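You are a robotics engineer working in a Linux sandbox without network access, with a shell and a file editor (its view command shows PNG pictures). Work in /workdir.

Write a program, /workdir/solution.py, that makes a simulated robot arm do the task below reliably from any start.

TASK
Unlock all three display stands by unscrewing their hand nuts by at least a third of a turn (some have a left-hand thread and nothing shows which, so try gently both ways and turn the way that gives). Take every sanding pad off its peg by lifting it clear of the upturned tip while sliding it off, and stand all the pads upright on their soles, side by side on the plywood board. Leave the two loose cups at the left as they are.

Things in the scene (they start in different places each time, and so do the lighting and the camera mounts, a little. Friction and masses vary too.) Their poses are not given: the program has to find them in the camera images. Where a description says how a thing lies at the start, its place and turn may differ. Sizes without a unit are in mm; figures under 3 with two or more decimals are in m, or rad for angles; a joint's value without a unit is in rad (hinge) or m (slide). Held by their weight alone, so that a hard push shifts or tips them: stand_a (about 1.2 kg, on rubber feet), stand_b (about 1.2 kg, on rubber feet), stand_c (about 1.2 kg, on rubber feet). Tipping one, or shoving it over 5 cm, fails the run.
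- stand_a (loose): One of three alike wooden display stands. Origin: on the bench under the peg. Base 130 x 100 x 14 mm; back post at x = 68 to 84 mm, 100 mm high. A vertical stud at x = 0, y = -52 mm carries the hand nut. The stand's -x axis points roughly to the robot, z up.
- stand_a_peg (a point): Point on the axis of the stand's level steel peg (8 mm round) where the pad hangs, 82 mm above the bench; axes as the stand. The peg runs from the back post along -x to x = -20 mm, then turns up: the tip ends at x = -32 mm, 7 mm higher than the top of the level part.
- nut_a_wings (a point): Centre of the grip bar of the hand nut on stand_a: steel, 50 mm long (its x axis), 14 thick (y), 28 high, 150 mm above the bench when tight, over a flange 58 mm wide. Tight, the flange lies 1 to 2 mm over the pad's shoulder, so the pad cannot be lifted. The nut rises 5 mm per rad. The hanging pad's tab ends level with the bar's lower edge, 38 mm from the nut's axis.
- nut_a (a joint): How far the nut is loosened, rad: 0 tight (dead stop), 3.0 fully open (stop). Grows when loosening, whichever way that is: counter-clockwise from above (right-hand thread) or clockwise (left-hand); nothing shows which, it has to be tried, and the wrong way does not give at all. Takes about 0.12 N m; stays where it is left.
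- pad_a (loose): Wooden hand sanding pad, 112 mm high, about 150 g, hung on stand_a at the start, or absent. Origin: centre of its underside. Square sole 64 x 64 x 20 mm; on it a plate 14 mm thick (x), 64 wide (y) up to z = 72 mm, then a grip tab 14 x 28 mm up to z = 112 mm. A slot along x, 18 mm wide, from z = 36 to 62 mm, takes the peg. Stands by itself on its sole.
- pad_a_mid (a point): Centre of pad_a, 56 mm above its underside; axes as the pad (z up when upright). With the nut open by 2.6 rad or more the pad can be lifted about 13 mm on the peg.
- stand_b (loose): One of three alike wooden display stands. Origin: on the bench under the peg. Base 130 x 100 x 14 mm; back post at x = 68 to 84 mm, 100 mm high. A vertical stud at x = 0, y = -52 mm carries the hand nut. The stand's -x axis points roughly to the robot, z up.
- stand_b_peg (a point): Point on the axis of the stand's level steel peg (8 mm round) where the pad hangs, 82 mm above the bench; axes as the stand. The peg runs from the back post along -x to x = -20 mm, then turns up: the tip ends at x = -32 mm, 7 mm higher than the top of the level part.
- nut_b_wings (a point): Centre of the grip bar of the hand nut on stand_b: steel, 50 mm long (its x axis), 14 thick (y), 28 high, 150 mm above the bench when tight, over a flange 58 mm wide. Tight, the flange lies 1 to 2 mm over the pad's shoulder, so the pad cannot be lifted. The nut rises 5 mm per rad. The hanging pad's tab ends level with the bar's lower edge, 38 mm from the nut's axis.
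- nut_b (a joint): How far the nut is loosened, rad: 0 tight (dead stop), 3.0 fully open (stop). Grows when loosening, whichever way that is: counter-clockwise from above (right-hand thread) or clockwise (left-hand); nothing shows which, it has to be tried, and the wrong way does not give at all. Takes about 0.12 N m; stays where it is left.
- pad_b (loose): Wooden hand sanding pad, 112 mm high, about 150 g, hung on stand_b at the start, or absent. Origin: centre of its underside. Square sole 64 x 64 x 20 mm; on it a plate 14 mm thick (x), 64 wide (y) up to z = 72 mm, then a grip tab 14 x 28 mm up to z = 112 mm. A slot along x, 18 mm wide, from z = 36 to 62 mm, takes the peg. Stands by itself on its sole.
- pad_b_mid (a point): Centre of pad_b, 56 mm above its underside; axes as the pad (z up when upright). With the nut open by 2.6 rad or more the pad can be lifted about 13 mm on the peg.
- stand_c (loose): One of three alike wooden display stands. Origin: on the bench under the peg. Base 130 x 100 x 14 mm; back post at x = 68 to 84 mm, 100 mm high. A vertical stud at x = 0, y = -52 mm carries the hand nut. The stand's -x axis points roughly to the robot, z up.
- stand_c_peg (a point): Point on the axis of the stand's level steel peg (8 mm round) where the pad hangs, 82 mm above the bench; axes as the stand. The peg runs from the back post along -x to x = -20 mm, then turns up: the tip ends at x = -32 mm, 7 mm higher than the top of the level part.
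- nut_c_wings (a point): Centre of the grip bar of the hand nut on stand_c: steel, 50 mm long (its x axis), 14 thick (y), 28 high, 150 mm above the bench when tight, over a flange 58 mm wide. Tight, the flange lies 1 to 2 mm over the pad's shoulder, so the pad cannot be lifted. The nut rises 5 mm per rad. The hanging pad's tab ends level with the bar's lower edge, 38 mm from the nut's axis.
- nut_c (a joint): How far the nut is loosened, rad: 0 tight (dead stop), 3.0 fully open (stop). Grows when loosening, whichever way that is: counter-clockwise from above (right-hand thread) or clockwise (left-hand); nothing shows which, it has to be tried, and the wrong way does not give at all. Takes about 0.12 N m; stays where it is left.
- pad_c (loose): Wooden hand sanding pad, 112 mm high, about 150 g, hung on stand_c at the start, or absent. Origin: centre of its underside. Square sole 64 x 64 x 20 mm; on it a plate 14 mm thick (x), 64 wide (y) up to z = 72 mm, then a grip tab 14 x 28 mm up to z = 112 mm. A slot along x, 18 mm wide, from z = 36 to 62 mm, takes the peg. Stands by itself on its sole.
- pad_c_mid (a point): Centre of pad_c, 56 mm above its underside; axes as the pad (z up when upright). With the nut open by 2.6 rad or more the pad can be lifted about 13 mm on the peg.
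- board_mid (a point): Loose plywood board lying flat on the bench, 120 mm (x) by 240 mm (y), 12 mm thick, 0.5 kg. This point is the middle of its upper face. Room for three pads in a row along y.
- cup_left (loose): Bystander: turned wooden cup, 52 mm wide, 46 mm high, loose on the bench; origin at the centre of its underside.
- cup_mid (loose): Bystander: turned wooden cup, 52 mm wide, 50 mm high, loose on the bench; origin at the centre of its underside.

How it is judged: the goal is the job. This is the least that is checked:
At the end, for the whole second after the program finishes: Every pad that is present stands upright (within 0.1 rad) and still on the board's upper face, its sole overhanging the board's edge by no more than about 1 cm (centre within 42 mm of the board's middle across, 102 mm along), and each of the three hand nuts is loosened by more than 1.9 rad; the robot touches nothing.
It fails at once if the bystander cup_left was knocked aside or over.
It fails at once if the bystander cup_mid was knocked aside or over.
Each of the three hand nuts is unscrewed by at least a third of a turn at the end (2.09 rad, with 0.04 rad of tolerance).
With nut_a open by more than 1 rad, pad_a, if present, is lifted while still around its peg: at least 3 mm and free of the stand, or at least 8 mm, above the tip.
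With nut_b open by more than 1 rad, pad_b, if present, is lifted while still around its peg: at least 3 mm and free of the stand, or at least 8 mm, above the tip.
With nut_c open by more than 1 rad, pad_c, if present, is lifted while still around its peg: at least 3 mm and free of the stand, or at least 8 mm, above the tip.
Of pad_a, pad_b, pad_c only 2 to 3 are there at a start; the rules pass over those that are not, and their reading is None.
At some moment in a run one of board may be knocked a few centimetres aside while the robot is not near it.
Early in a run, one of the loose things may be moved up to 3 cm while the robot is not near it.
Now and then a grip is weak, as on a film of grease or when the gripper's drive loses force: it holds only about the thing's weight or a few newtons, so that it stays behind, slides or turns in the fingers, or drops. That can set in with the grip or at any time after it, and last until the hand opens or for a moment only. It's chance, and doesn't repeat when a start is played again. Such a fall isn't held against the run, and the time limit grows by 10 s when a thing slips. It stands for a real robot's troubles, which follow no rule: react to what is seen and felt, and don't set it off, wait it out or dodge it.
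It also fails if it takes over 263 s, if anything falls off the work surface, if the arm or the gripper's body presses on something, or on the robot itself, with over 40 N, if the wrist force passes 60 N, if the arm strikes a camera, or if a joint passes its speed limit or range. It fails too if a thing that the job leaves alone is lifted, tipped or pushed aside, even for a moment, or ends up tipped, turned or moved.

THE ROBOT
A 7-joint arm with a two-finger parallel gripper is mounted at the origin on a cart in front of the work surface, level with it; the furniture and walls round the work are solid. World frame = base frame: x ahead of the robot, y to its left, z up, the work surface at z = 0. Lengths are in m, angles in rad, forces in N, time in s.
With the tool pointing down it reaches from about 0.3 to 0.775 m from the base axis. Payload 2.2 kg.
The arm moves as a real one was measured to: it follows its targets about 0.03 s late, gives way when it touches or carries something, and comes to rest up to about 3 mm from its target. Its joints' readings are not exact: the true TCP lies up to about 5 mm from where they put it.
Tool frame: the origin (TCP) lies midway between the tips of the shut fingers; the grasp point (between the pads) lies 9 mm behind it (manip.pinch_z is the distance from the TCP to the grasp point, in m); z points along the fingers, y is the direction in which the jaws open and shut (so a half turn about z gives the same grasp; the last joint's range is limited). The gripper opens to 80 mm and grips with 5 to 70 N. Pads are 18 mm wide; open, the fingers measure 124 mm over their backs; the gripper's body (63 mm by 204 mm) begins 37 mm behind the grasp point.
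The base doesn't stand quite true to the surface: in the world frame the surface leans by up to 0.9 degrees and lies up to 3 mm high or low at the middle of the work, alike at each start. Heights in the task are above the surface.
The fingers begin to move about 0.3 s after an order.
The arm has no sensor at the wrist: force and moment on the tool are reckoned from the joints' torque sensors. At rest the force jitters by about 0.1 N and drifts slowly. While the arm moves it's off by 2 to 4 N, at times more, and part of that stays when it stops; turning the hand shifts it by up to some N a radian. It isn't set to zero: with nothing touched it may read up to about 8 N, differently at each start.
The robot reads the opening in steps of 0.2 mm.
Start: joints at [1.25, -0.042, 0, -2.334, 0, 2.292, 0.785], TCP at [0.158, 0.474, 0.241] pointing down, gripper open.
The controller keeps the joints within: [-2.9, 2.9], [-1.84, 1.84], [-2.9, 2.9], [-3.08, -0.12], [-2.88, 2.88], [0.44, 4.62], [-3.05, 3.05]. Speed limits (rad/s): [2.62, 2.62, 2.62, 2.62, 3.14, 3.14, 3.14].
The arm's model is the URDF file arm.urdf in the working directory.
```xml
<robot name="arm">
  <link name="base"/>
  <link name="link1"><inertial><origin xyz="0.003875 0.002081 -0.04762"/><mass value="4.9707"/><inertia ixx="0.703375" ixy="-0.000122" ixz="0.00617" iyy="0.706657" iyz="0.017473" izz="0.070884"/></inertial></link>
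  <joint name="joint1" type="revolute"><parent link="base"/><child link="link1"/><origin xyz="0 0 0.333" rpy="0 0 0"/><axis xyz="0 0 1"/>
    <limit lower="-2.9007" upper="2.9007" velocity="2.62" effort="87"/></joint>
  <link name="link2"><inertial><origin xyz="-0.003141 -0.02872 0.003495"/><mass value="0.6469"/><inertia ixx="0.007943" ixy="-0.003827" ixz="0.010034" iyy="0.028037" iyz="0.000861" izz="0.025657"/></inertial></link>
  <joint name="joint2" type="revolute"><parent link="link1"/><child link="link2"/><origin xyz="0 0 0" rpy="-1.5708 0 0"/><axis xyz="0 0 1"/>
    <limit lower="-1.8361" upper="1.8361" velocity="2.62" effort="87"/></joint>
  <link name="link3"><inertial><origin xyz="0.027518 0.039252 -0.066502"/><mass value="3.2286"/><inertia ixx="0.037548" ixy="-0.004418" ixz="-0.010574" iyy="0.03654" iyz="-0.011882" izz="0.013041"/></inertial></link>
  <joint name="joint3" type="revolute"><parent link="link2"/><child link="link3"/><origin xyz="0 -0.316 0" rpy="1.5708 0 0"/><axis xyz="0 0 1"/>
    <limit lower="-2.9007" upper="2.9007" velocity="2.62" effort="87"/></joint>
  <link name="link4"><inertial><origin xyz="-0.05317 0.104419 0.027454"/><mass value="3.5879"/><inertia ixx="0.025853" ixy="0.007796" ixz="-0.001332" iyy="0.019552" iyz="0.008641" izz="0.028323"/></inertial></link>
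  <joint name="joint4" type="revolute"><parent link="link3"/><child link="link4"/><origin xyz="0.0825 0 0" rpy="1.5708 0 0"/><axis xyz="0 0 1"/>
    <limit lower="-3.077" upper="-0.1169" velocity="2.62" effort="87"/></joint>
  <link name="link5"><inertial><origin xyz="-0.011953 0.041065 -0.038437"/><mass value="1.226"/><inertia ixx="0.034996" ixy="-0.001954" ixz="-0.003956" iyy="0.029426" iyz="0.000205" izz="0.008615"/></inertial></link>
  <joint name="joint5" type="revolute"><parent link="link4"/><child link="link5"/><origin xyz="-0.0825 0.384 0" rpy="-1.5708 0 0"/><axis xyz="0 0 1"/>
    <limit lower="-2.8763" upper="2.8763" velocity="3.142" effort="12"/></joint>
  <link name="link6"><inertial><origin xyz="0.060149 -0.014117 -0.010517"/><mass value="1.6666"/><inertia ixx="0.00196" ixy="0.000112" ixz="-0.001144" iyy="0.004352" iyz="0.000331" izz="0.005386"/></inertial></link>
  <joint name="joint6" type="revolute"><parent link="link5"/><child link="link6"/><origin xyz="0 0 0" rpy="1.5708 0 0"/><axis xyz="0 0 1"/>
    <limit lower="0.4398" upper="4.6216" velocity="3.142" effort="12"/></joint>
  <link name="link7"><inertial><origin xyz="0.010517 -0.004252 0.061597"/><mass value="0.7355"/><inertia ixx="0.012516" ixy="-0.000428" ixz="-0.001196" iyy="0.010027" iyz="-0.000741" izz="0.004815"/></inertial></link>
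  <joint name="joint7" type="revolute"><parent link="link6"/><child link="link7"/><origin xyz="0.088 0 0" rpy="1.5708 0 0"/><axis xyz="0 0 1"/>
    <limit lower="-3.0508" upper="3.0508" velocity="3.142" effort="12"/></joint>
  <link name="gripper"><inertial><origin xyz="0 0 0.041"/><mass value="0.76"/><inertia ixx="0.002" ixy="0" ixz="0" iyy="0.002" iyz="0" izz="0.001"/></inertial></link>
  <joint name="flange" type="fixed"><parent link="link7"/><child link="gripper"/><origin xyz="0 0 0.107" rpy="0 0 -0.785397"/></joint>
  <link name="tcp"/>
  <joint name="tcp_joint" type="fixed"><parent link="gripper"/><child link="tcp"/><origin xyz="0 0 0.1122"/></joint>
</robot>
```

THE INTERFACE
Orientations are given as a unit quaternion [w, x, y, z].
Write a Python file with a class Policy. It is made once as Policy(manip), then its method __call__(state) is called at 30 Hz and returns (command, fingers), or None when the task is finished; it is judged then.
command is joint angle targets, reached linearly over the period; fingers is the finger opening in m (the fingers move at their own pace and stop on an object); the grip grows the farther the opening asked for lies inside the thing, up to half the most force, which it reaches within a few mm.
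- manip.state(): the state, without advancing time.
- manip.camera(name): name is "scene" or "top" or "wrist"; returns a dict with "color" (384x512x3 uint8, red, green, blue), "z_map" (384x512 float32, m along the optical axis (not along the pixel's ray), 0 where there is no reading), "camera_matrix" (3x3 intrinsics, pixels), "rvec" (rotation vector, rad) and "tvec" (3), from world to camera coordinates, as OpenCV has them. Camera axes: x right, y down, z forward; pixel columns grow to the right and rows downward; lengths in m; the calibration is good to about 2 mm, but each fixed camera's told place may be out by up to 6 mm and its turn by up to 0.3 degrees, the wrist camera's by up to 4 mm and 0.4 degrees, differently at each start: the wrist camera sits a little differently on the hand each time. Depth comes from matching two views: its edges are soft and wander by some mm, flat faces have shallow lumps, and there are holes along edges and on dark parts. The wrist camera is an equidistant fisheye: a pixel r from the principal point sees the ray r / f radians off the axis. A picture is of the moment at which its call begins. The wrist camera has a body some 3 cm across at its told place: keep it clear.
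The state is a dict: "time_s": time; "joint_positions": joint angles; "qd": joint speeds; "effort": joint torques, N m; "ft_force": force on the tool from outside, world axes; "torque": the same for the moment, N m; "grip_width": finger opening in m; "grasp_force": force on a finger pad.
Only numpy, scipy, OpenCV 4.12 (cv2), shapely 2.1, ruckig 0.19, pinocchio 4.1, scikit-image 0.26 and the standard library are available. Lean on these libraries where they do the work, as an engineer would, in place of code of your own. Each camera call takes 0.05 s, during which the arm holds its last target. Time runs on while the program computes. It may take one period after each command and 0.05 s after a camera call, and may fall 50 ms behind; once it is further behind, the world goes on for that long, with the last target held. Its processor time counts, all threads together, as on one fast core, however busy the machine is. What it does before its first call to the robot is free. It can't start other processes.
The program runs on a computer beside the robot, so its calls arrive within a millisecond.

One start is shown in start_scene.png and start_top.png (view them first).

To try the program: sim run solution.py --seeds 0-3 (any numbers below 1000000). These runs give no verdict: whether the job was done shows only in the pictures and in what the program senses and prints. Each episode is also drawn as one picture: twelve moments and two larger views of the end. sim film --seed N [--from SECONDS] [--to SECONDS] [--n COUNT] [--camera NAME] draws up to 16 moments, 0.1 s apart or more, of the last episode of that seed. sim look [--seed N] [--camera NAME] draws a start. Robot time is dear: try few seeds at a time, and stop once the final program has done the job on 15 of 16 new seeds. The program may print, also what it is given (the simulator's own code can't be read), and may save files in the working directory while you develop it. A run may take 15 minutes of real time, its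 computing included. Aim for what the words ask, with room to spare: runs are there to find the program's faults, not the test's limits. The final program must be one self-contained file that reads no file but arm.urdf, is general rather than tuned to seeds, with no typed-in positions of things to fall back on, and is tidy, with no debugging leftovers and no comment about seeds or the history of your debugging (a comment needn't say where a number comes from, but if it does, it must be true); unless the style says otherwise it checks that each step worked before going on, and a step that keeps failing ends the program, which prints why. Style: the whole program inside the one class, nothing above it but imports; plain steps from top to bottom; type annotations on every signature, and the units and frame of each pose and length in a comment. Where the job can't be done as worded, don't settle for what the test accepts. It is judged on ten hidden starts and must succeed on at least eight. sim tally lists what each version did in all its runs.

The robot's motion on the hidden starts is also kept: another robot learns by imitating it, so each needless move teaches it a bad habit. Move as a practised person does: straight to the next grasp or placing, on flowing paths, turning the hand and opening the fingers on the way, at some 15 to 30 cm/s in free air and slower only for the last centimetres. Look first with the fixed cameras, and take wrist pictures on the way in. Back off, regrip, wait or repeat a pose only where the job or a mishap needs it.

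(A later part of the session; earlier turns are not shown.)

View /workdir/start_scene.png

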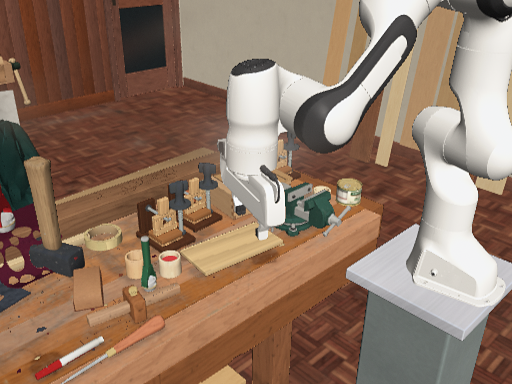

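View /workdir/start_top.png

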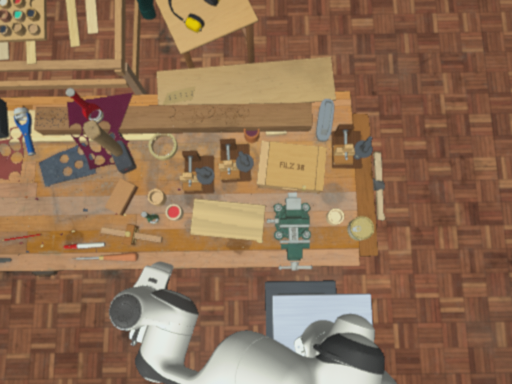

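```bash
cd /workdir; cat > solution.py <<'E'
from itertools import product
from types import SimpleNamespace
from typing import Any, Generator, Sequence

import cv2
import numpy as np
import pinocchio as pin
import ruckig
import shapely
from scipy import ndimage
from scipy.optimize import least_squares
from scipy.spatial import cKDTree
from skimage.feature import peak_local_max


class Policy:
    """Unscrews three hand nuts, unhooks the sanding pads and stands them on the board.

    Units are m, rad, N and s throughout. Poses (pin.SE3) and points (N x 3) are in the world
    frame unless a comment names another; a height is measured from the bench. Steps that take
    time are generators which yield one command per period.
    """

    PERIOD = 1 / 30  # s
    TRIES = 5  # of one step, before the program gives up
    SPEED = 0.28  # m/s, TCP in free air
    SPIN = 2.0  # rad/s, hand in free air
    WRIST_RANGE = 2.98  # rad, usable range of the last joint to either side
    OPEN = 0.042  # m, finger opening around a bar or a tab
    LOOK_Z = 0.215  # m, world z of the TCP for pictures of a stand; clears an open nut
    BAR_TOP = 0.164  # m, height of a tight nut's top
    NUT_LEAD = 0.005  # m of rise per rad
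    HANG_Z = 0.024  # m, height of a hanging pad's sole
    TAB_GRASP = 0.101  # m, pad frame z of the grasp point
    PITCH = 0.079  # m between neighbouring pads, board frame y

    # Shapes are rows of boxes: centre x, y, z and half sizes x, y, z, in m.
    PAD = np.array([  # pad frame: sole, plate, tab
        [0, 0, 0.010, 0.032, 0.032, 0.010],
        [0, 0, 0.046, 0.007, 0.032, 0.026],
        [0, 0, 0.092, 0.007, 0.014, 0.020]])
    PAD_ROOM = np.array([[0, 0, 0.100, 0.032, 0.032, 0.100]])  # pad frame: all above the sole
    STAND = np.array([  # stand frame: base, post, peg, stud, room of the nut
        [0.025, -0.016, 0.007, 0.065, 0.050, 0.007],
        [0.076, 0, 0.050, 0.008, 0.025, 0.050],
        [0.017, 0, 0.085, 0.051, 0.004, 0.007],
        [0, -0.052, 0.050, 0.008, 0.008, 0.050],
        [0, -0.052, 0.138, 0.027, 0.027, 0.041]])
    HAND = np.array([  # tool frame: open fingers, body, wrist, camera
        [0, 0.031, -0.023, 0.009, 0.010, 0.023],
        [0, -0.031, -0.023, 0.009, 0.010, 0.023],
        [0, 0, -0.086, 0.032, 0.102, 0.040],
        [0, 0, -0.206, 0.050, 0.050, 0.080],
        [0.074, 0, -0.092, 0.018, 0.020, 0.018]])

    class Mishap(Exception):
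        """A step went wrong in a way that another try may mend."""

    def __init__(self, manip: Any) -> None:
        self.model = pin.buildModelFromUrdf("arm.urdf")
        self.data = self.model.createData()
        self.tcp_frame = self.model.getFrameId("tcp")
        self.manip = manip
        self.state = manip.state()
        self.joints = np.array(self.state["joint_positions"])  # rad, last command
        self.goal = self._coordinates(self._tool())  # where the strokes under way end
        self.strokes = []
        self.fingers = 0.08  # m, opening asked for
        self.camera_shift = np.zeros(3)  # m, tool frame: error of the wrist camera's points
        self.held = None  # pose of the gripped pad, tool frame
        self.board = None  # pose of the middle of the board's upper face
        self.stands = []
        self.placed = {}  # place in the row (m, board frame y) -> pad pose, board frame
        self.clutter = np.empty((0, 3))  # points on the things that the job leaves alone
        self.job = self._run()

    def __call__(self, state: dict) -> tuple[np.ndarray, float] | None:
        self.state = state
        try:
            return next(self.job, None)
        except (RuntimeError, self.Mishap) as reason:
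            print(f"Giving up: {reason}.")
            return None

    # ---------------------------------------------------------------- the job

    def _run(self) -> Generator:
        self._calibrate_wrist_camera()
        self._survey()
        self.fingers = self.OPEN

        # Empty stands are unlocked on the way out. The pads follow from right to left, so
        # that none has to pass those that already stand on the board.
        order = [stand for stand in reversed(self.stands) if not stand.has_pad]
        order += [stand for stand in self.stands if stand.has_pad]
        count = sum(stand.has_pad for stand in order)
        row = [(index - (count - 1) / 2) * self.PITCH for index in range(count)]  # board frame y
        for stand in order:
            yield from self._unscrew(stand)
            if stand.has_pad:
                yield from self._deliver(stand, row[len(self.placed)], stand.pose.translation)
        yield from self._check_row()
        print(f"Done: three nuts open, {count} pads upright on the board.")

    # ---------------------------------------------------------------- the nuts

    def _unscrew(self, stand: SimpleNamespace) -> Generator:
        """Opens a nut, taking a new grip if the wrist runs out of range or the bar slips."""
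        aim, enough = (2.8, 2.5) if stand.has_pad else (2.5, 2.25)  # rad
        way = 0  # +1 loosens counter-clockwise from above, -1 clockwise, 0 not known yet
        for _ in range(self.TRIES):
            yield from self._move(self._bar_grasp(stand, self.LOOK_Z), blend=0.012)
            self._see_nut(stand, self._cloud("wrist"))
            grasp = self._bar_grasp(stand, stand.nut[2] - 0.020, keep_side=True)
            yield from self._grasp(grasp, 0.035)

            bar, top = stand.bar, stand.nut[2]  # rad and m, before the turn
            start = self.goal.copy()
            if not way:
                roomy = 1 if self.joints[6] > 0 else -1
                for trial in (roomy, -roomy):
                    if (yield from self._turn(start, trial, aim)):
                        way = trial
                        break
            else:
                yield from self._turn(start, way, aim - stand.opened)
            turned = self.goal[3] - start[3]  # rad, of the hand
            yield from self._release()

            # The bar's heading gives the nut's turn but for half turns; its rise settles those.
            yield from self._rise(self.LOOK_Z, blend=0.025)
            self._see_nut(stand, self._cloud("wrist"))
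            rough = (stand.nut[2] - top) / self.NUT_LEAD
            if way:
                stand.opened += rough + self._wrap(way * (stand.bar - bar) - rough, np.pi)
            print(f"Nut: hand turned {turned:+.2f} rad, seen open by {stand.opened:.2f} rad.")
            if stand.opened >= enough:
                return
            if stand.opened < 0.15:
                way = 0
        raise RuntimeError("a nut does not come loose")

    def _bar_grasp(self, stand: SimpleNamespace, z: float, keep_side: bool = False) -> pin.SE3:
        """Tool pose on the nut's axis at world z, jaws across the bar, wrist near mid-range."""
        middle = np.arctan2(stand.nut[1], stand.nut[0]) + np.pi / 4
        near = self.goal[3] if keep_side else middle
        yaw = near + self._wrap(stand.bar - near, np.pi)
        return pin.SE3(pin.rpy.rpyToMatrix(np.pi, 0, yaw), np.r_[stand.nut[:2], z])

    def _turn(self, start: np.ndarray, way: int, angle: float) -> Generator[Any, None, bool]:
        """Screws the gripped nut up from the hand coordinates start; tells whether it gave."""
        wrist = self.joints[6] + self.goal[3] - start[3]  # rad, last joint at start
        angle = min(angle, self.WRIST_RANGE + way * wrist)
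        screw = np.array([0, 0, self.NUT_LEAD, way, 0, 0])  # hand coordinates per rad
        self._start_stroke(start + 0.2 * screw, spin=0.35)
        trying = True
        while self.strokes:
            yield self._tick()
            if -way * (self.state["torque"][2] - self.rest_torque) > (0.35 if trying else 0.6):
                yield from self._stop(0)
                break
            if trying and way * (self._setpoint()[3] - start[3]) > 0.16:
                trying = False
                self._start_stroke(start + angle * screw, spin=1.5)
        return not trying

    # ---------------------------------------------------------------- the pads

    def _deliver(self, stand: SimpleNamespace | None, along: float, near: np.ndarray) -> Generator:
        """Brings a pad from its stand, or from near a point, to board frame y = along."""
        for _ in range(self.TRIES):
            try:
                if stand is not None and stand.has_pad:
                    obstacles = yield from self._unhook(stand)
                else:
                    obstacles = yield from self._pick_up(near, along)
                yield from self._carry(along, obstacles)
                yield from self._set_down(along, obstacles)
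                return
            except self.Mishap as reason:
                print(f"Trying again at {self.state['time_s']:.1f} s: {reason}.")
                near = self._tool().translation
                self.held = None
                yield from self._stop(8)
                yield from self._release()
                yield from self._rise(self.LOOK_Z, blend=0.02)
        raise RuntimeError("a pad could not be brought to the board")

    def _unhook(self, stand: SimpleNamespace) -> Generator[Any, None, np.ndarray]:
        """Lifts a pad and slides it off its peg; returns the obstacle points around."""
        # Jaws along the peg; the hand leans a little away from the nut, camera on that side.
        grip = self._tab_grasp(np.pi / 2, 0.1, [0, 0.003, self.TAB_GRASP])  # pad frame
        above = stand.pose * self._pose([0, 0, self.HANG_Z + 0.08]) * grip
        yield from self._move(above, blend=0.012)
        cloud = self._cloud("wrist")
        pad = self._see_hanging_pad(stand, cloud)
        yield from self._grasp(pad * grip, 0.035)
        self.held = self._tool().inverse() * pad
        self._see_board(self._cloud("top"))
        obstacles = self._obstacles(cloud, pad, stand)

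        # The slot clears the peg's tip from 7 mm of lift on; the flange ends the travel.
        lift = min(0.0125, self.NUT_LEAD * stand.opened - 0.001)  # m
        x, y, z = stand.pose.actInv(pad.translation)  # stand frame
        yield from self._shift(np.array([0, 0, lift]), speed=0.06, blend=0)
        self._see_held_pad(self._cloud("wrist"))
        if (self._tool() * self.held).translation[2] - pad.translation[2] < 0.008:
            yield from self._shift(np.array([0, 0, -0.003]), speed=0.06, blend=0)
            raise self.Mishap("the pad stayed behind on its peg")
        yield from self._shift(stand.pose.rotation @ [-0.050 - x, 0, 0], 0.09, 0.012, push=9.0)
        stand.has_pad = False
        yield from self._leave_stand(stand, obstacles)
        return obstacles

    def _leave_stand(self, stand: SimpleNamespace, obstacles: np.ndarray) -> Generator:
        """Draws the held pad's sole out from under the peg, swerving if something is close."""
        swerves = np.linspace(-0.03, 0.03, 9)  # m, stand frame y
        exits = [stand.pose * self._pose([-0.084, y, 0.048]) for y in swerves]
        room = [min(self._clearance(self.PAD_ROOM, pose, obstacles), 0.02) for pose in exits]
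        best = exits[np.argmax(room - 0.1 * np.abs(swerves))]
        yield from self._move(best * self.held.inverse(), speed=0.12, blend=0.012)

    def _carry(self, along: float, obstacles: np.ndarray) -> Generator:
        """Takes the held pad to just above its place, no higher than the things between ask."""
        here = self._pose_at(self.goal) * self.held
        hover = self._choose_place(along, self.held, obstacles)[0] * self._pose([0, 0, 0.034])
        sole = self._top_points(self.PAD[:1])  # pad frame
        ends = np.vstack([self._apply(here, sole), self._apply(hover, sole)])
        lane = shapely.MultiPoint(ends[:, :2]).convex_hull.buffer(0.010)
        crossed = obstacles[shapely.contains_xy(lane, obstacles[:, :2])]
        height = crossed[:, 2].max(initial=0) + 0.025  # m, world z of the sole
        if height > hover.translation[2] + 0.016:
            for pose, blend in ((here, 0.04), (hover, 0.05)):
                over = pin.SE3(pose.rotation, np.maximum(pose.translation, [-1, -1, height]))
                yield from self._move(over * self.held.inverse(), blend=blend)
        yield from self._move(hover * self.held.inverse(), blend=0.004)

    def _set_down(self, along: float, obstacles: np.ndarray) -> Generator:
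        """Looks at board and grip once more, stands the pad down and sees that it stands."""
        cloud = self._cloud("wrist")
        self._see_board(cloud)
        self._see_held_pad(cloud)
        place = self._choose_place(along, self.held, obstacles)[0]
        target = place * self.held.inverse()
        yield from self._line_up(self._pose([0, 0, 0.030]) * target)
        yield from self._move(target, speed=0.08, push=7.0)
        self.held = None
        yield from self._release()
        pad, seen = self._fit(self.PAD, place, self._cloud("wrist"), range(6))
        if seen < 60 or not self._stands_on_board(pad):
            raise self.Mishap("the pad does not stand on the board")
        self.placed[along] = self.board.inverse() * pad
        yield from self._rise(self.LOOK_Z, blend=0.06)

    def _choose_place(self, along: float, held: pin.SE3,
                      obstacles: np.ndarray) -> tuple[pin.SE3, float]:
        """Pad pose in the row that leaves room for the hand, and that room (m)."""
        obstacles = np.vstack([obstacles, self._known_points(None)])
        obstacles = obstacles[np.linalg.norm(obstacles - self.board.translation, axis=1) < 0.35]
        yaw_now = self.goal[3]
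        options = []
        for quarter, across in product(range(4), (0, -0.01, -0.02)):  # across: board frame x
            place = self.board * self._pose([across, along, 0], quarter * np.pi / 2)
            tool = place * held.inverse()
            twist = abs(self._coordinates(tool)[3] - yaw_now)
            options.append((0.003 * twist + 0.1 * abs(across), place, tool))
        best, best_room, best_score = None, -np.inf, -np.inf
        for index in np.argsort([option[0] for option in options]):
            cost, place, tool = options[index]
            if 0.012 - cost <= best_score:
                break
            room = min(self._clearance(self.HAND, tool, obstacles), 0.012)
            if room - cost > best_score and self._reachable(tool):
                best, best_room, best_score = place, room, room - cost
        if best is None:
            raise RuntimeError("the board is out of reach")
        return best, best_room

    def _stands_on_board(self, pad: pin.SE3) -> bool:
        offset = np.abs(self.board.actInv(pad.translation))  # m, board frame
        return pad.rotation[2, 2] > np.cos(0.08) and bool(np.all(offset < [0.034, 0.094, 0.007]))

    def _check_row(self) -> Generator:
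        """Looks along the row as the hand comes to rest, and mends what has been upset."""
        for _ in range(self.TRIES):
            yield from self._follow()
            cloud = self._cloud("wrist")
            for along, pose in self.placed.items():
                pad, seen = self._fit(self.PAD, self.board * pose, cloud, (0, 1, 2, 5))
                if seen < 60 or not self._stands_on_board(pad):
                    break
            else:
                return
            del self.placed[along]
            yield from self._deliver(None, along, pad.translation)
        raise RuntimeError("the pads do not stay on the board")

    def _pick_up(self, near: np.ndarray, along: float) -> Generator[Any, None, np.ndarray]:
        raise RuntimeError("lost")
        yield

    def _tab_grasp(self, yaw: float, lean: float, point: Sequence[float]) -> pin.SE3:
        """Tool pose that pinches a point, both in the pad frame, leaning about the jaws' axis."""
        rotation = pin.rpy.rpyToMatrix(np.pi, lean, yaw)
        return pin.SE3(rotation, point + self.manip.pinch_z * rotation[:, 2])

    # ---------------------------------------------------------------- seeing

    def _cloud(self, name: str, with_hand: bool = False) -> np.ndarray:
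        """Takes a picture and returns its points near the bench, less soft edges and the hand."""
        picture = self.manip.camera(name)
        depth, matrix = picture["z_map"], picture["camera_matrix"]
        valid = depth > 0
        if name == "wrist":
            valid &= cv2.morphologyEx(depth, cv2.MORPH_GRADIENT, np.ones((3, 3))) < 0.05 * depth
            valid[::2, ::2] = valid[1::2, 1::2] = False
        rows, columns = np.nonzero(valid)
        rays = np.c_[(columns - matrix[0, 2]) / matrix[0, 0], (rows - matrix[1, 2]) / matrix[1, 1]]
        if name == "wrist":
            angle = np.maximum(np.hypot(*rays.T), 1e-9)
            rays *= (np.tan(angle) / angle)[:, None]
        points = np.c_[rays, np.ones(len(rays))] * depth[valid][:, None]  # camera frame
        points = (points - np.ravel(picture["tvec"])) @ cv2.Rodrigues(picture["rvec"])[0]
        points = points[(points[:, 2] > -0.04) & (np.hypot(points[:, 0], points[:, 1]) < 0.9)]
        if name != "wrist" or with_hand:
            return points
        tool = self._tool()
        points -= tool.rotation @ self.camera_shift
        x, y, z = self._apply(tool.inverse(), points).T  # tool frame
        beyond_jaw = np.abs(y) - self.state["grip_width"] / 2
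        finger = (np.abs(x) < 0.016) & (beyond_jaw > -0.002) & (beyond_jaw < 0.03) & (z < 0.005)
        body = (np.abs(x) < 0.04) & (np.abs(y) < 0.11) & (z < -0.04)
        return points[~(finger | body)]

    def _bench_z(self, cloud: np.ndarray) -> np.ndarray:
        """World z of the bench under each point, from a plane through the lowest level seen."""
        low = cloud[(cloud[:, 2] < 0.03) & (cloud[:, 0] > 0.2)][::11]
        if len(low) < 30:
            raise RuntimeError("the bench is not in view")
        design = np.c_[low[:, :2], np.ones(len(low))]
        plane = np.array([0, 0, np.percentile(low[:, 2], 25)])
        for _ in range(5):
            on = np.abs(low[:, 2] - design @ plane) < 0.004
            plane = np.linalg.lstsq(design[on], low[on, 2])[0]
        return cloud[:, :2] @ plane[:2] + plane[2]

    def _calibrate_wrist_camera(self) -> None:
        """Finds how the camera sits on the hand from where it sees the fingertips."""
        tool = self._tool()
        points = self._apply(tool.inverse(), self._cloud("wrist", with_hand=True))  # tool frame
        points = points[np.abs(points[:, 2] + 0.01) < 0.02]
        y = self.state["grip_width"] / 2 + 0.006
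        tips = np.array([[0, side * y, -0.009, 0.0088, 0.006, 0.009] for side in (1, -1)])
        offset, seen = self._fit(tips, pin.SE3.Identity(), points, range(3))
        if seen < 100 or np.linalg.norm(offset.translation) > 0.009:
            raise RuntimeError("the wrist camera does not show the fingertips")
        self.camera_shift = offset.translation.copy()

    def _survey(self) -> None:
        """Finds the stands (listed from right to left), the board and the clutter from above."""
        cloud = np.vstack([self._cloud("top") for _ in range(2)])
        cloud[:, 2] -= self._bench_z(cloud)
        self._see_board(cloud)
        raised = cloud[cloud[:, 2] > 0.022]
        tall = raised[raised[:, 2] > 0.08]

        # A nut is a patch at the bar's height with a flange around it and nothing above it.
        bars = tall[(tall[:, 2] > 0.143) & (tall[:, 2] < 0.18)]
        cell, corner = 0.005, np.array([-0.9, -0.9])  # m
        counts = ndimage.gaussian_filter(self._count(bars, corner, cell, 360), 1.5)
        spots = corner + cell * (peak_local_max(counts, 10, threshold_abs=0.3) + 0.5)
        scores = []
        for spot in spots:
            around = self._within(tall, spot, 0.045)[:, 2]
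            clear = around.max() < 0.19 and 0.3 < np.hypot(*spot) < 0.78
            scores.append(clear * len(self._within(tall, spot, 0.028)))
        if np.sum(np.array(scores) > 200) < 3:
            raise RuntimeError("three stands are not in view")
        nuts = spots[np.argsort(scores)[-3:]]
        for spot in nuts[np.argsort(nuts[:, 1])]:
            centre, bar = self._outline(self._within(bars, spot, 0.03))
            nut = np.r_[centre, self.BAR_TOP]
            pose = self._stand_pose(nut[:2], 0.0, tall)
            x, y, z = self._apply(pose.inverse(), tall).T  # stand frame
            tab = (np.abs(x) < 0.02) & (np.abs(y - 0.005) < 0.015) & (z > 0.105)
            self.stands.append(SimpleNamespace(
                pose=pose, nut=nut, bar=bar, opened=0.0, has_pad=bool(tab.sum() > 10)))
            raised = raised[self._distances(np.vstack([self.STAND, self.PAD_ROOM]), pose, raised) > 0.012]
        self.clutter = self._thin(raised[(raised[:, 0] > 0.27) | (raised[:, 2] < 0.2)], 0.006)

    def _stand_pose(self, nut: np.ndarray, bench: float, cloud: np.ndarray) -> pin.SE3:
        """Pose of the stand whose nut is at world x, y; its back post gives the heading."""
        tops = self._within(cloud[np.abs(cloud[:, 2] - bench - 0.1) < 0.007], nut, 0.125)
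        poses = [self._pose(np.r_[nut, bench], yaw) * self._pose([0, 0.052, 0])
                 for yaw in np.arange(-0.7, 0.71, 0.1)]
        patches = [tops[self._distances(self.STAND[1:2], pose, tops) < 0.008] for pose in poses]
        post = max(patches, key=len)
        if len(post) < 10:
            raise RuntimeError("a stand's back post is not in view")
        dx, dy = self._outline(post)[0] - nut
        yaw = np.arctan2(dy, dx) - np.arctan2(0.052, 0.076)
        return self._pose(np.r_[nut, bench], yaw) * self._pose([0, 0.052, 0])

    def _see_nut(self, stand: SimpleNamespace, cloud: np.ndarray) -> None:
        """Updates the middle of the bar's top face and the bar's heading."""
        high = cloud[np.abs(cloud[:, 2] - self.BAR_TOP - 0.007) < 0.02]
        bar = self._within(high, stand.nut, 0.055)
        if len(bar) < 100:
            raise RuntimeError("a nut is not where it was seen")
        bar = self._within(high, np.median(bar, axis=0), 0.04)
        face = bar[bar[:, 2] > np.percentile(bar[:, 2], 80) - 0.003]
        centre, stand.bar = self._outline(face)
        stand.pose.translation[:2] += centre - stand.nut[:2]
        stand.nut = np.r_[centre, np.median(face[:, 2])]

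    def _see_hanging_pad(self, stand: SimpleNamespace, cloud: np.ndarray) -> pin.SE3:
        """Updates the stand's pose and returns that of the pad on its peg."""
        bench = stand.nut[2] - self.BAR_TOP - self.NUT_LEAD * stand.opened  # m, world z
        stand.pose = self._stand_pose(stand.nut[:2], bench, cloud)
        high = cloud[np.abs(cloud[:, 2] - bench - 0.138) < 0.011]
        x, y, _ = self._apply(stand.pose.inverse(), high).T  # stand frame
        tab = high[(np.abs(x - 0.005) < 0.055) & (np.abs(y) < 0.021)]
        if len(tab) < 60:
            stand.has_pad = False
            raise self.Mishap("the pad is no longer on its peg")
        face = tab[tab[:, 2] > np.percentile(tab[:, 2], 80) - 0.003]
        origin = np.r_[self._outline(face)[0], np.median(face[:, 2]) - 0.112]
        return pin.SE3(stand.pose.rotation, origin)

    def _see_held_pad(self, cloud: np.ndarray) -> None:
        """Updates how the pad sits in the hand: it can slide and turn between the jaws."""
        tool = self._tool()
        jaws = int(np.argmax(np.abs(self.held.rotation[1])))  # pad axis along which they shut
        pad, seen = self._fit(self.PAD, tool * self.held, cloud, (1 - jaws, 2, 3 + jaws))
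        if seen < 60:
            raise self.Mishap("the pad is not seen in the hand")
        self.held = tool.inverse() * pad

    def _see_board(self, cloud: np.ndarray) -> None:
        """Finds the rectangle with most board-high and least bench-high area, if it shows."""
        first = self.board is None
        centre = np.zeros(2) if first else self.board.translation[:2]
        cell, size = (0.005, 320) if first else (0.003, 140)  # m, cells
        yaws = np.arange(-0.6, 0.61, 0.04) if first else (
            self._yaw(self.board) + np.arange(-0.3, 0.31, 0.02))
        bench = self._bench_z(cloud)
        height = cloud[:, 2] - bench
        level = np.abs(height - 0.012) < 0.005
        corner = centre - cell * size / 2
        votes = np.sign(self._count(cloud[level], corner, cell, size)
                        - self._count(cloud[~level if first else height < 0.006], corner, cell, size))
        middle, window = (size - 1) / 2, (round(0.24 / cell) | 1, round(0.12 / cell) | 1)
        scores = np.array([cv2.blur(cv2.warpAffine(
            votes, cv2.getRotationMatrix2D((middle, middle), -np.degrees(yaw), 1), (size, size)),
            window, borderType=cv2.BORDER_CONSTANT) for yaw in yaws])
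        peak = scores.max()
        if peak < 0.25:
            if first:
                raise RuntimeError("the board is not in view")
            return
        turn, row, column = np.unravel_index(np.flatnonzero(scores > peak - 0.004), scores.shape)
        spot = np.mean((row - middle + 1j * (column - middle)) * np.exp(1j * yaws[turn])) * cell
        centre = centre + [spot.real, spot.imag]
        z = bench[np.argmin(np.abs(cloud[:, :2] - centre).sum(axis=1))] + 0.012
        self.board = self._pose(np.r_[centre, z], yaws[turn].mean())

    def _obstacles(self, cloud: np.ndarray, pad: pin.SE3, own: SimpleNamespace | None) -> np.ndarray:
        """Points on all that stands on the bench, but for a pad and the stand it hangs on."""
        seen = self._thin(cloud[cloud[:, 2] > 0.027][::2], 0.005)
        seen = seen[self._distances(self.PAD, pad, seen) > 0.01]
        if own is not None:
            seen = seen[self._distances(np.vstack([self.STAND, self.PAD_ROOM]), own.pose, seen) > 0.008]
        return np.vstack([self.clutter, seen, self._known_points(own)])

    def _known_points(self, own: SimpleNamespace | None) -> np.ndarray:
        """Points on the placed pads and on the stands other than own."""
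        shapes = [(self.PAD, self.board * pose) for pose in self.placed.values()]
        for stand in self.stands:
            if stand is not own:
                shapes.append((self.STAND, stand.pose))
                if stand.has_pad:
                    shapes.append((self.PAD, stand.pose * self._pose([0, 0, self.HANG_Z])))
        return np.vstack([self._apply(pose, self._top_points(boxes)) for boxes, pose in shapes])

    def _fit(self, boxes: np.ndarray, pose: pin.SE3, cloud: np.ndarray,
             free: Sequence[int]) -> tuple[pin.SE3, int]:
        """Fits a shape to the points near it; returns its pose and how many of them lie on it.

        free names the parts of the twist (x, y, z, turns about them; shape frame) that may vary.
        """
        basis = np.eye(6)[:, list(free)]

        def residuals(twist: np.ndarray) -> np.ndarray:
            return self._distances(boxes, pose * pin.exp6(basis @ twist), points)

        cloud = self._within(cloud, pose.translation, 0.13)
        cloud = cloud[::1 + len(cloud) // 8000]
        for margin in (0.014, 0.004):  # m
            points = cloud[self._distances(boxes, pose, cloud) < margin]
            points = points[::1 + len(points) // 600]
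            if len(points) < 20:
                return pose, 0
            result = least_squares(residuals, np.zeros(len(free)), loss="cauchy", f_scale=margin / 4,
                                   x_scale=np.repeat([0.001, 0.02], 3) @ basis, max_nfev=12, ftol=1e-3)
            pose = pose * pin.exp6(basis @ result.x)
        return pose, int(np.sum(np.abs(result.fun) < 0.002))

    # ---------------------------------------------------------------- geometry

    def _distances(self, boxes: np.ndarray, pose: pin.SE3, points: np.ndarray) -> np.ndarray:
        """Distance (m) of each point from a shape at a pose, negative inside."""
        local = np.ascontiguousarray(self._apply(pose.inverse(), points).T)
        beyond = np.abs(local - boxes[:, :3, None]) - boxes[:, 3:, None]
        outside = np.linalg.norm(np.maximum(beyond, 0), axis=1)
        return (outside + np.minimum(beyond.max(axis=1), 0)).min(axis=0)

    def _clearance(self, boxes: np.ndarray, pose: pin.SE3, points: np.ndarray) -> float:
        """Least distance (m) between a shape and some points."""
        return self._distances(boxes, pose, self._within(points, pose.translation, 0.25)).min(initial=1)

    def _outline(self, face: np.ndarray) -> tuple[np.ndarray, float]:
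        """Centre (world x, y) and heading of the long axis of a level patch of points."""
        origin = face[:, :2].mean(axis=0)
        moments = cv2.moments(cv2.convexHull(np.float32(1000 * (face[:, :2] - origin))))  # mm
        centre = origin + np.array([moments["m10"], moments["m01"]]) / max(moments["m00"], 1) / 1000
        return centre, np.arctan2(2 * moments["mu11"], moments["mu20"] - moments["mu02"]) / 2

    @staticmethod
    def _top_points(boxes: np.ndarray) -> np.ndarray:
        """A grid of points on each box's upper face, shape frame."""
        grid = np.array(list(product(np.linspace(-1, 1, 7), np.linspace(-1, 1, 7), [1])))
        return (boxes[:, None, :3] + boxes[:, None, 3:] * grid).reshape(-1, 3)

    @staticmethod
    def _count(points: np.ndarray, corner: np.ndarray, cell: float, size: int) -> np.ndarray:
        """Points per cell (m wide) of a square grid; rows run along world x from the corner."""
        row, column = np.floor((points[:, :2] - corner) / cell).astype(int).T
        inside = (row >= 0) & (row < size) & (column >= 0) & (column < size)
        counts = np.bincount((row * size + column)[inside], minlength=size * size)
        return counts.reshape(size, size).astype(np.float32)

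    @staticmethod
    def _thin(points: np.ndarray, cell: float) -> np.ndarray:
        """One point for each cube of side cell (m)."""
        keys = np.floor(points / cell).astype(int) @ [1 << 24, 1 << 12, 1]
        return points[np.unique(keys, return_index=True)[1]]

    @staticmethod
    def _within(points: np.ndarray, centre: np.ndarray, radius: float) -> np.ndarray:
        """The points within radius (m) of the vertical through centre."""
        return points[(points[:, 0] - centre[0]) ** 2 + (points[:, 1] - centre[1]) ** 2 < radius ** 2]

    @staticmethod
    def _apply(pose: pin.SE3, points: np.ndarray) -> np.ndarray:
        return points @ pose.rotation.T + pose.translation

    @staticmethod
    def _pose(position: Sequence[float], yaw: float = 0.0) -> pin.SE3:
        return pin.SE3(pin.rpy.rpyToMatrix(0, 0, float(yaw)), np.array(position, dtype=float))

    @staticmethod
    def _yaw(pose: pin.SE3) -> float:
        return np.arctan2(pose.rotation[1, 0], pose.rotation[0, 0])

    @staticmethod
    def _wrap(angle: float, period: float) -> float:
        return (angle + period / 2) % period - period / 2

    # ---------------------------------------------------------------- moving

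    def _grasp(self, target: pin.SE3, standoff: float) -> Generator:
        """Comes in along the fingers from standoff (m) before a tool pose, and grips."""
        yield from self._line_up(target * self._pose([0, 0, -standoff]))
        yield from self._move(target, speed=0.15, blend=0.006, push=15.0)
        self.fingers = 0.0
        yield from self._follow()
        self.rest_torque = self.state["torque"][2]
        widths = []
        while len(widths) < 45:
            yield self._tick()
            widths.append(self.state["grip_width"])
            if len(widths) > 3 and widths[-1] < self.OPEN - 0.004 and widths[-4] - widths[-1] < 0.0005:
                break

    def _release(self) -> Generator:
        """Opens the fingers and waits until they have let go."""
        self.fingers = self.OPEN
        free = min(self.state["grip_width"] + 0.008, self.OPEN - 0.002)  # m
        for _ in range(60):
            if self.state["grip_width"] > free:
                return
            yield self._tick()
        raise RuntimeError("the fingers do not open")

    def _line_up(self, before: pin.SE3) -> Generator:
        """Passes through a tool pose if the hand is not already coming in straight above it."""
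        miss = self._coordinates(before) - self.goal
        if np.hypot(*miss[:2]) > 0.006 or np.abs(miss[3:]).max() > 0.15:
            yield from self._move(before, blend=0.008)

    def _rise(self, z: float, blend: float) -> Generator:
        """Raises the TCP to at least world z."""
        yield from self._shift(np.array([0, 0, max(z - self.goal[2], 0)]), self.SPEED, blend)

    def _shift(self, offset: np.ndarray, speed: float, blend: float, push: float = 25.0) -> Generator:
        """Moves the hand by an offset (m, world axes)."""
        self._start_stroke(self.goal + np.r_[offset, 0, 0, 0], speed)
        yield from self._follow(blend, push)

    def _move(self, target: pin.SE3, speed: float = SPEED, blend: float = 0.0,
              push: float = 25.0) -> Generator:
        """Moves the tool to a pose."""
        self._start_stroke(self._coordinates(target), speed)
        yield from self._follow(blend, push)

    def _follow(self, blend: float = 0.0, push: float = 25.0) -> Generator:
        """Runs until blend (m) is left, so that the next stroke overlaps and rounds the corner.

        A change of the force on the tool by more than push (N) is a mishap.
        """
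        force = np.array(self.state["ft_force"])
        while self.strokes and np.linalg.norm(
                (self.goal - self._setpoint()) * np.repeat([1, 0.08], 3)) >= blend:
            yield self._tick()
            if self.held is not None and self.state["grip_width"] < 0.008:
                raise self.Mishap("the pad slipped out of the fingers")
            if np.linalg.norm(self.state["ft_force"] - force) > push:
                yield from self._stop(0)
                raise self.Mishap("the hand met resistance")

    def _stop(self, periods: int) -> Generator:
        """Slows down along the path over some periods and drops the rest of it."""
        for pace in np.linspace(1, 0, periods + 2)[1:-1]:
            if self.strokes:
                yield self._tick(pace)
        self.goal, self.strokes = self._setpoint(), []

    def _start_stroke(self, goal: np.ndarray, speed: float = SPEED, spin: float = SPIN) -> None:
        """Adds a straight, jerk-limited stroke to new hand coordinates to those under way."""
        change = goal - self.goal
        length, angle = max(np.linalg.norm(change[:3]), 1e-4), max(np.linalg.norm(change[3:]), 1e-3)
        request = ruckig.InputParameter(1)
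        request.current_position, request.target_position = [0.0], [1.0]
        request.max_velocity = [min(speed / length, spin / angle)]
        request.max_acceleration = [min(0.9 / length, 6.0 / angle)]
        request.max_jerk = [min(6.0 / length, 40.0 / angle)]
        profile = ruckig.Trajectory(1)
        ruckig.Ruckig(1).calculate(request, profile)
        self.strokes.append(SimpleNamespace(change=change, profile=profile, time=0.0))
        self.goal = goal

    def _setpoint(self) -> np.ndarray:
        """Hand coordinates for the present moment."""
        return self.goal - sum(stroke.change * (1 - stroke.profile.at_time(stroke.time)[0][0])
                               for stroke in self.strokes)

    def _tick(self, pace: float = 1.0) -> tuple[np.ndarray, float]:
        """The command for the next period."""
        for stroke in self.strokes:
            stroke.time += pace * self.PERIOD
        self.strokes = [stroke for stroke in self.strokes if stroke.time < stroke.profile.duration]
        step = self._solve(self._pose_at(self._setpoint()), self.joints, 3)[0] - self.joints
        excess = np.max(np.abs(step) / (0.85 * self.PERIOD * self.model.velocityLimit))
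        self.joints = self.joints + step / max(excess, 1)
        return self.joints, self.fingers

    def _coordinates(self, tool: pin.SE3) -> np.ndarray:
        """Hand coordinates: world x, y, z, then yaw, pitch and roll from pointing down.

        Of the equal yaws this takes the one within the last joint's range.
        """
        roll, pitch, yaw = pin.rpy.matrixToRpy(tool.rotation @ np.diag([1.0, -1.0, -1.0]))
        middle = np.arctan2(tool.translation[1], tool.translation[0]) + np.pi / 4
        return np.r_[tool.translation, middle + self._wrap(yaw - middle, 2 * np.pi), pitch, roll]

    @staticmethod
    def _pose_at(coordinates: np.ndarray) -> pin.SE3:
        """The tool pose at some hand coordinates."""
        yaw, pitch, roll = coordinates[3:]
        return pin.SE3(pin.rpy.rpyToMatrix(np.pi + roll, pitch, yaw), coordinates[:3].copy())

    def _tool(self) -> pin.SE3:
        """The tool pose by the joints' readings."""
        pin.framesForwardKinematics(self.model, self.data, np.array(self.state["joint_positions"]))
        return self.data.oMf[self.tcp_frame].copy()

    def _reachable(self, tool: pin.SE3) -> bool:
        joints = self.joints
        for coordinates in np.linspace(self.goal, self._coordinates(tool), 7)[1:]:
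            joints, miss = self._solve(self._pose_at(coordinates), joints, 5)
        return miss < 0.001

    def _solve(self, tool: pin.SE3, joints: np.ndarray, steps: int) -> tuple[np.ndarray, float]:
        """Joint angles for a tool pose, elbow kept up, and the size of the error left."""
        for _ in range(steps):
            jacobian = pin.computeFrameJacobian(
                self.model, self.data, joints, self.tcp_frame, pin.LOCAL_WORLD_ALIGNED)
            now = pin.updateFramePlacement(self.model, self.data, self.tcp_frame)
            error = np.r_[tool.translation - now.translation, pin.log3(tool.rotation @ now.rotation.T)]
            elbow = np.array([0, 0, -0.2 * joints[2], 0, 0, 0, 0])
            step = elbow + jacobian.T @ np.linalg.solve(
                jacobian @ jacobian.T + 1e-5 * np.eye(6), error - jacobian @ elbow)
            joints = np.clip(joints + step, self.model.lowerPositionLimit + 0.03,
                             self.model.upperPositionLimit - 0.03)
        return joints, float(np.linalg.norm(error))
E
cat > dbg.py <<'E'

import pickle as _pk, time as _tm, traceback as _tb
np.set_printoptions(precision=4,suppress=True,linewidth=170)
_Base=Policy
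class _Man:
    def __init__(s,m,o): s.m=m;s.o=o;s.pinch_z=m.pinch_z
    def state(s): return s.m.state()
    def camera(s,n):
        c=s.m.camera(n);s.o.pics.append((n,s.o.state,c));return c
def _f(p): return f"{np.round(p.translation*1000,1)} rpy{np.round(pin.rpy.matrixToRpy(p.rotation),3)}"
class Policy(_Base):
    def __init__(s,m):
        s.pics=[];s.log=[];s.txt=[];super().__init__(_Man(m,s))
    def say(s,*a): s.txt.append(f"{s.state['time_s']:6.2f} "+" ".join(map(str,a)))
    def where(s):
        g=s.job;n=[]
        while g is not None and hasattr(g,'gi_code'): n.append(g.gi_code.co_name);g=g.gi_yieldfrom
        return "/".join(x[1:] for x in n[1:])
    def inject(s,r): return r
    def __call__(s,st):
        t=_tm.process_time()
        try: r=super().__call__(st)
        except Exception: print(_tb.format_exc());r=None
        t=_tm.process_time()-t
        if t>.06: s.say('cpu',round(t,3),s.where())
        s.log.append((st,s._setpoint(),s.fingers,s.where()))
        if r is None:
            k=int(abs(s.pics[1][2]['tvec'][0])*1e7)%100000
            _pk.dump((s.log,s.pics,s.txt),open(f'd/run_{k}.pkl','wb'));print(f'd/run_{k}.pkl')
            return None
        return s.inject(r)
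    def _survey(s):
        super()._survey();s.say('shift',s.camera_shift*1000)
        for t in s.stands:s.say('stand',_f(t.pose),t.nut,round(t.bar,2),t.has_pad)
    def _see_nut(s,t,c,*a):
        super()._see_nut(t,c,*a);s.say('nut',t.nut*1000,round(t.bar,3))
    def _see_hanging_pad(s,t,c):
        p=super()._see_hanging_pad(t,c);s.say('stand',_f(t.pose),'pad',_f(t.pose.inverse()*p));return p
    def _see_held_pad(s,c):
        h=s.held.copy();super()._see_held_pad(c);s.say('held change',_f(h.inverse()*s.held),'world',_f(s._tool()*s.held))
    def _see_board(s,c,*a,**k):
        r=super()._see_board(c,*a,**k);s.say('board',s.pics[-1][0],_f(s.board));return r
    def _stands_on_board(s,p):
        s.say('on board',_f(s.board.inverse()*p),s.seen);return super()._stands_on_board(p)
    def _fit(s,*a):
        r=super()._fit(*a);s.seen=r[1];return r
E
cat > go.sh <<'E'
#!/bin/bash
# go.sh seeds [extra]
cat solution.py dbg.py $2 > dev.py
sim run dev.py --seeds $1 > o.txt
python3 - <<'P'
import re,os
t=open('o.txt').read()
for m in re.finditer(r'seed (\d+): (?:(?!\nseed ).)*?(d/run_\d+\.pkl)',t,re.S): os.rename(m[2],f'd/r{m[1]}.pkl')
print("\n".join(l for l in t.splitlines() if 'd/run_' not in l and 'printed:' not in l))
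P
E
cat > lg.py <<'E'
from u import *
import sys
log,pics,txt=pickle.load(open(f'd/r{sys.argv[1]}.pkl','rb'))
if len(sys.argv)==2: print("\n".join(txt))
else:
  a,b,n=float(sys.argv[2]),float(sys.argv[3]),int(sys.argv[4])
  for k in range(1,len(log),n):
    st=log[k][0];_,p,f,w=log[k-1]
    if a<=st['time_s']<=b:
        T=fk(st['joint_positions']);y=(np.arctan2(T[1,0],T[0,0])-p[3]+np.pi)%(2*np.pi)-np.pi
        print(f"{st['time_s']:.2f}",(p[:3]*1000).round(),f"yaw{p[3]:.3f} {y:+.3f} e",((T[:3,3]-p[:3])*1000).round(1),'F',st['ft_force'].round(1),f"Tz{st['torque'][2]:+.2f} e7{st['effort'][6]:+.2f} w{st['grip_width']*1000:.1f} g{st['grasp_force']:.0f}",w)
E
cat > off.py <<'E'
from u import *
import solution,time
class Mn:
    pinch_z=.0088
    def __init__(s,d): s.d=d;s.k=0
    def state(s): return s.d['state']
    def camera(s,n):
        if n=='top': s.k+=1;return s.d['top' if s.k%2 else 'top2']
        return s.d[n]
for i in range(18):
    p=solution.Policy(Mn(pickle.load(open(f'd/s{i}.pkl','rb'))));t=time.time()
    try: p._calibrate_wrist_camera();p._survey()
    except RuntimeError as e: print(i,e);continue
    print(i,round(time.time()-t,2),(p.camera_shift*1000).round(1),p.board.translation[:2].round(3),round(p._yaw(p.board),2),*[f"| {s.nut[:2].round(3)} y{p._yaw(s.pose):+.2f} b{s.bar:+.2f} {int(s.has_pad)}" for s in p.stands],len(p.clutter),p._within(p.clutter,[.2,.45],.2)[:,2].max().round(2))
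E
chmod +x go.sh; python3 off.py
```

```text
0 the wrist camera does not show the fingertips
1 the wrist camera does not show the fingertips
2 the wrist camera does not show the fingertips
3 the wrist camera does not show the fingertips
4 0.19 [-1.4  0.3 -6. ] [0.356 0.293] -0.07 | [ 0.529 -0.124] y-0.11 b-0.49 0 | [0.554 0.24 ] y-0.09 b+1.24 1 | [0.511 0.373] y-0.04 b+0.37 1 12293 0.2
5 0.17 [ 0.1  1.2 -6.7] [0.329 0.35 ] 0.1 | [ 0.565 -0.161] y+0.02 b+0.41 1 | [0.571 0.238] y-0.06 b+1.20 0 | [0.517 0.365] y-0.06 b-0.78 1 12228 0.2
6 the wrist camera does not show the fingertips
7 0.17 [-2.3 -1.1 -8.5] [0.39  0.299] 0.11 | [ 0.543 -0.134] y-0.29 b+0.08 1 | [0.562 0.244] y-0.11 b-0.32 1 | [0.531 0.365] y+0.02 b+1.34 0 12580 0.2
8 the wrist camera does not show the fingertips
9 the wrist camera does not show the fingertips
10 0.17 [-4.4 -2.2 -6.6] [0.405 0.297] 0.03 | [ 0.518 -0.161] y+0.16 b-0.03 1 | [0.551 0.229] y+0.12 b+1.53 1 | [0.536 0.366] y+0.02 b+0.45 0 12015 0.2
11 the wrist camera does not show the fingertips
12 the wrist camera does not show the fingertips
13 the wrist camera does not show the fingertips
14 the wrist camera does not show the fingertips
15 the wrist camera does not show the fingertips
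16 the wrist camera does not show the fingertips
17 the wrist camera does not show the fingertips
```

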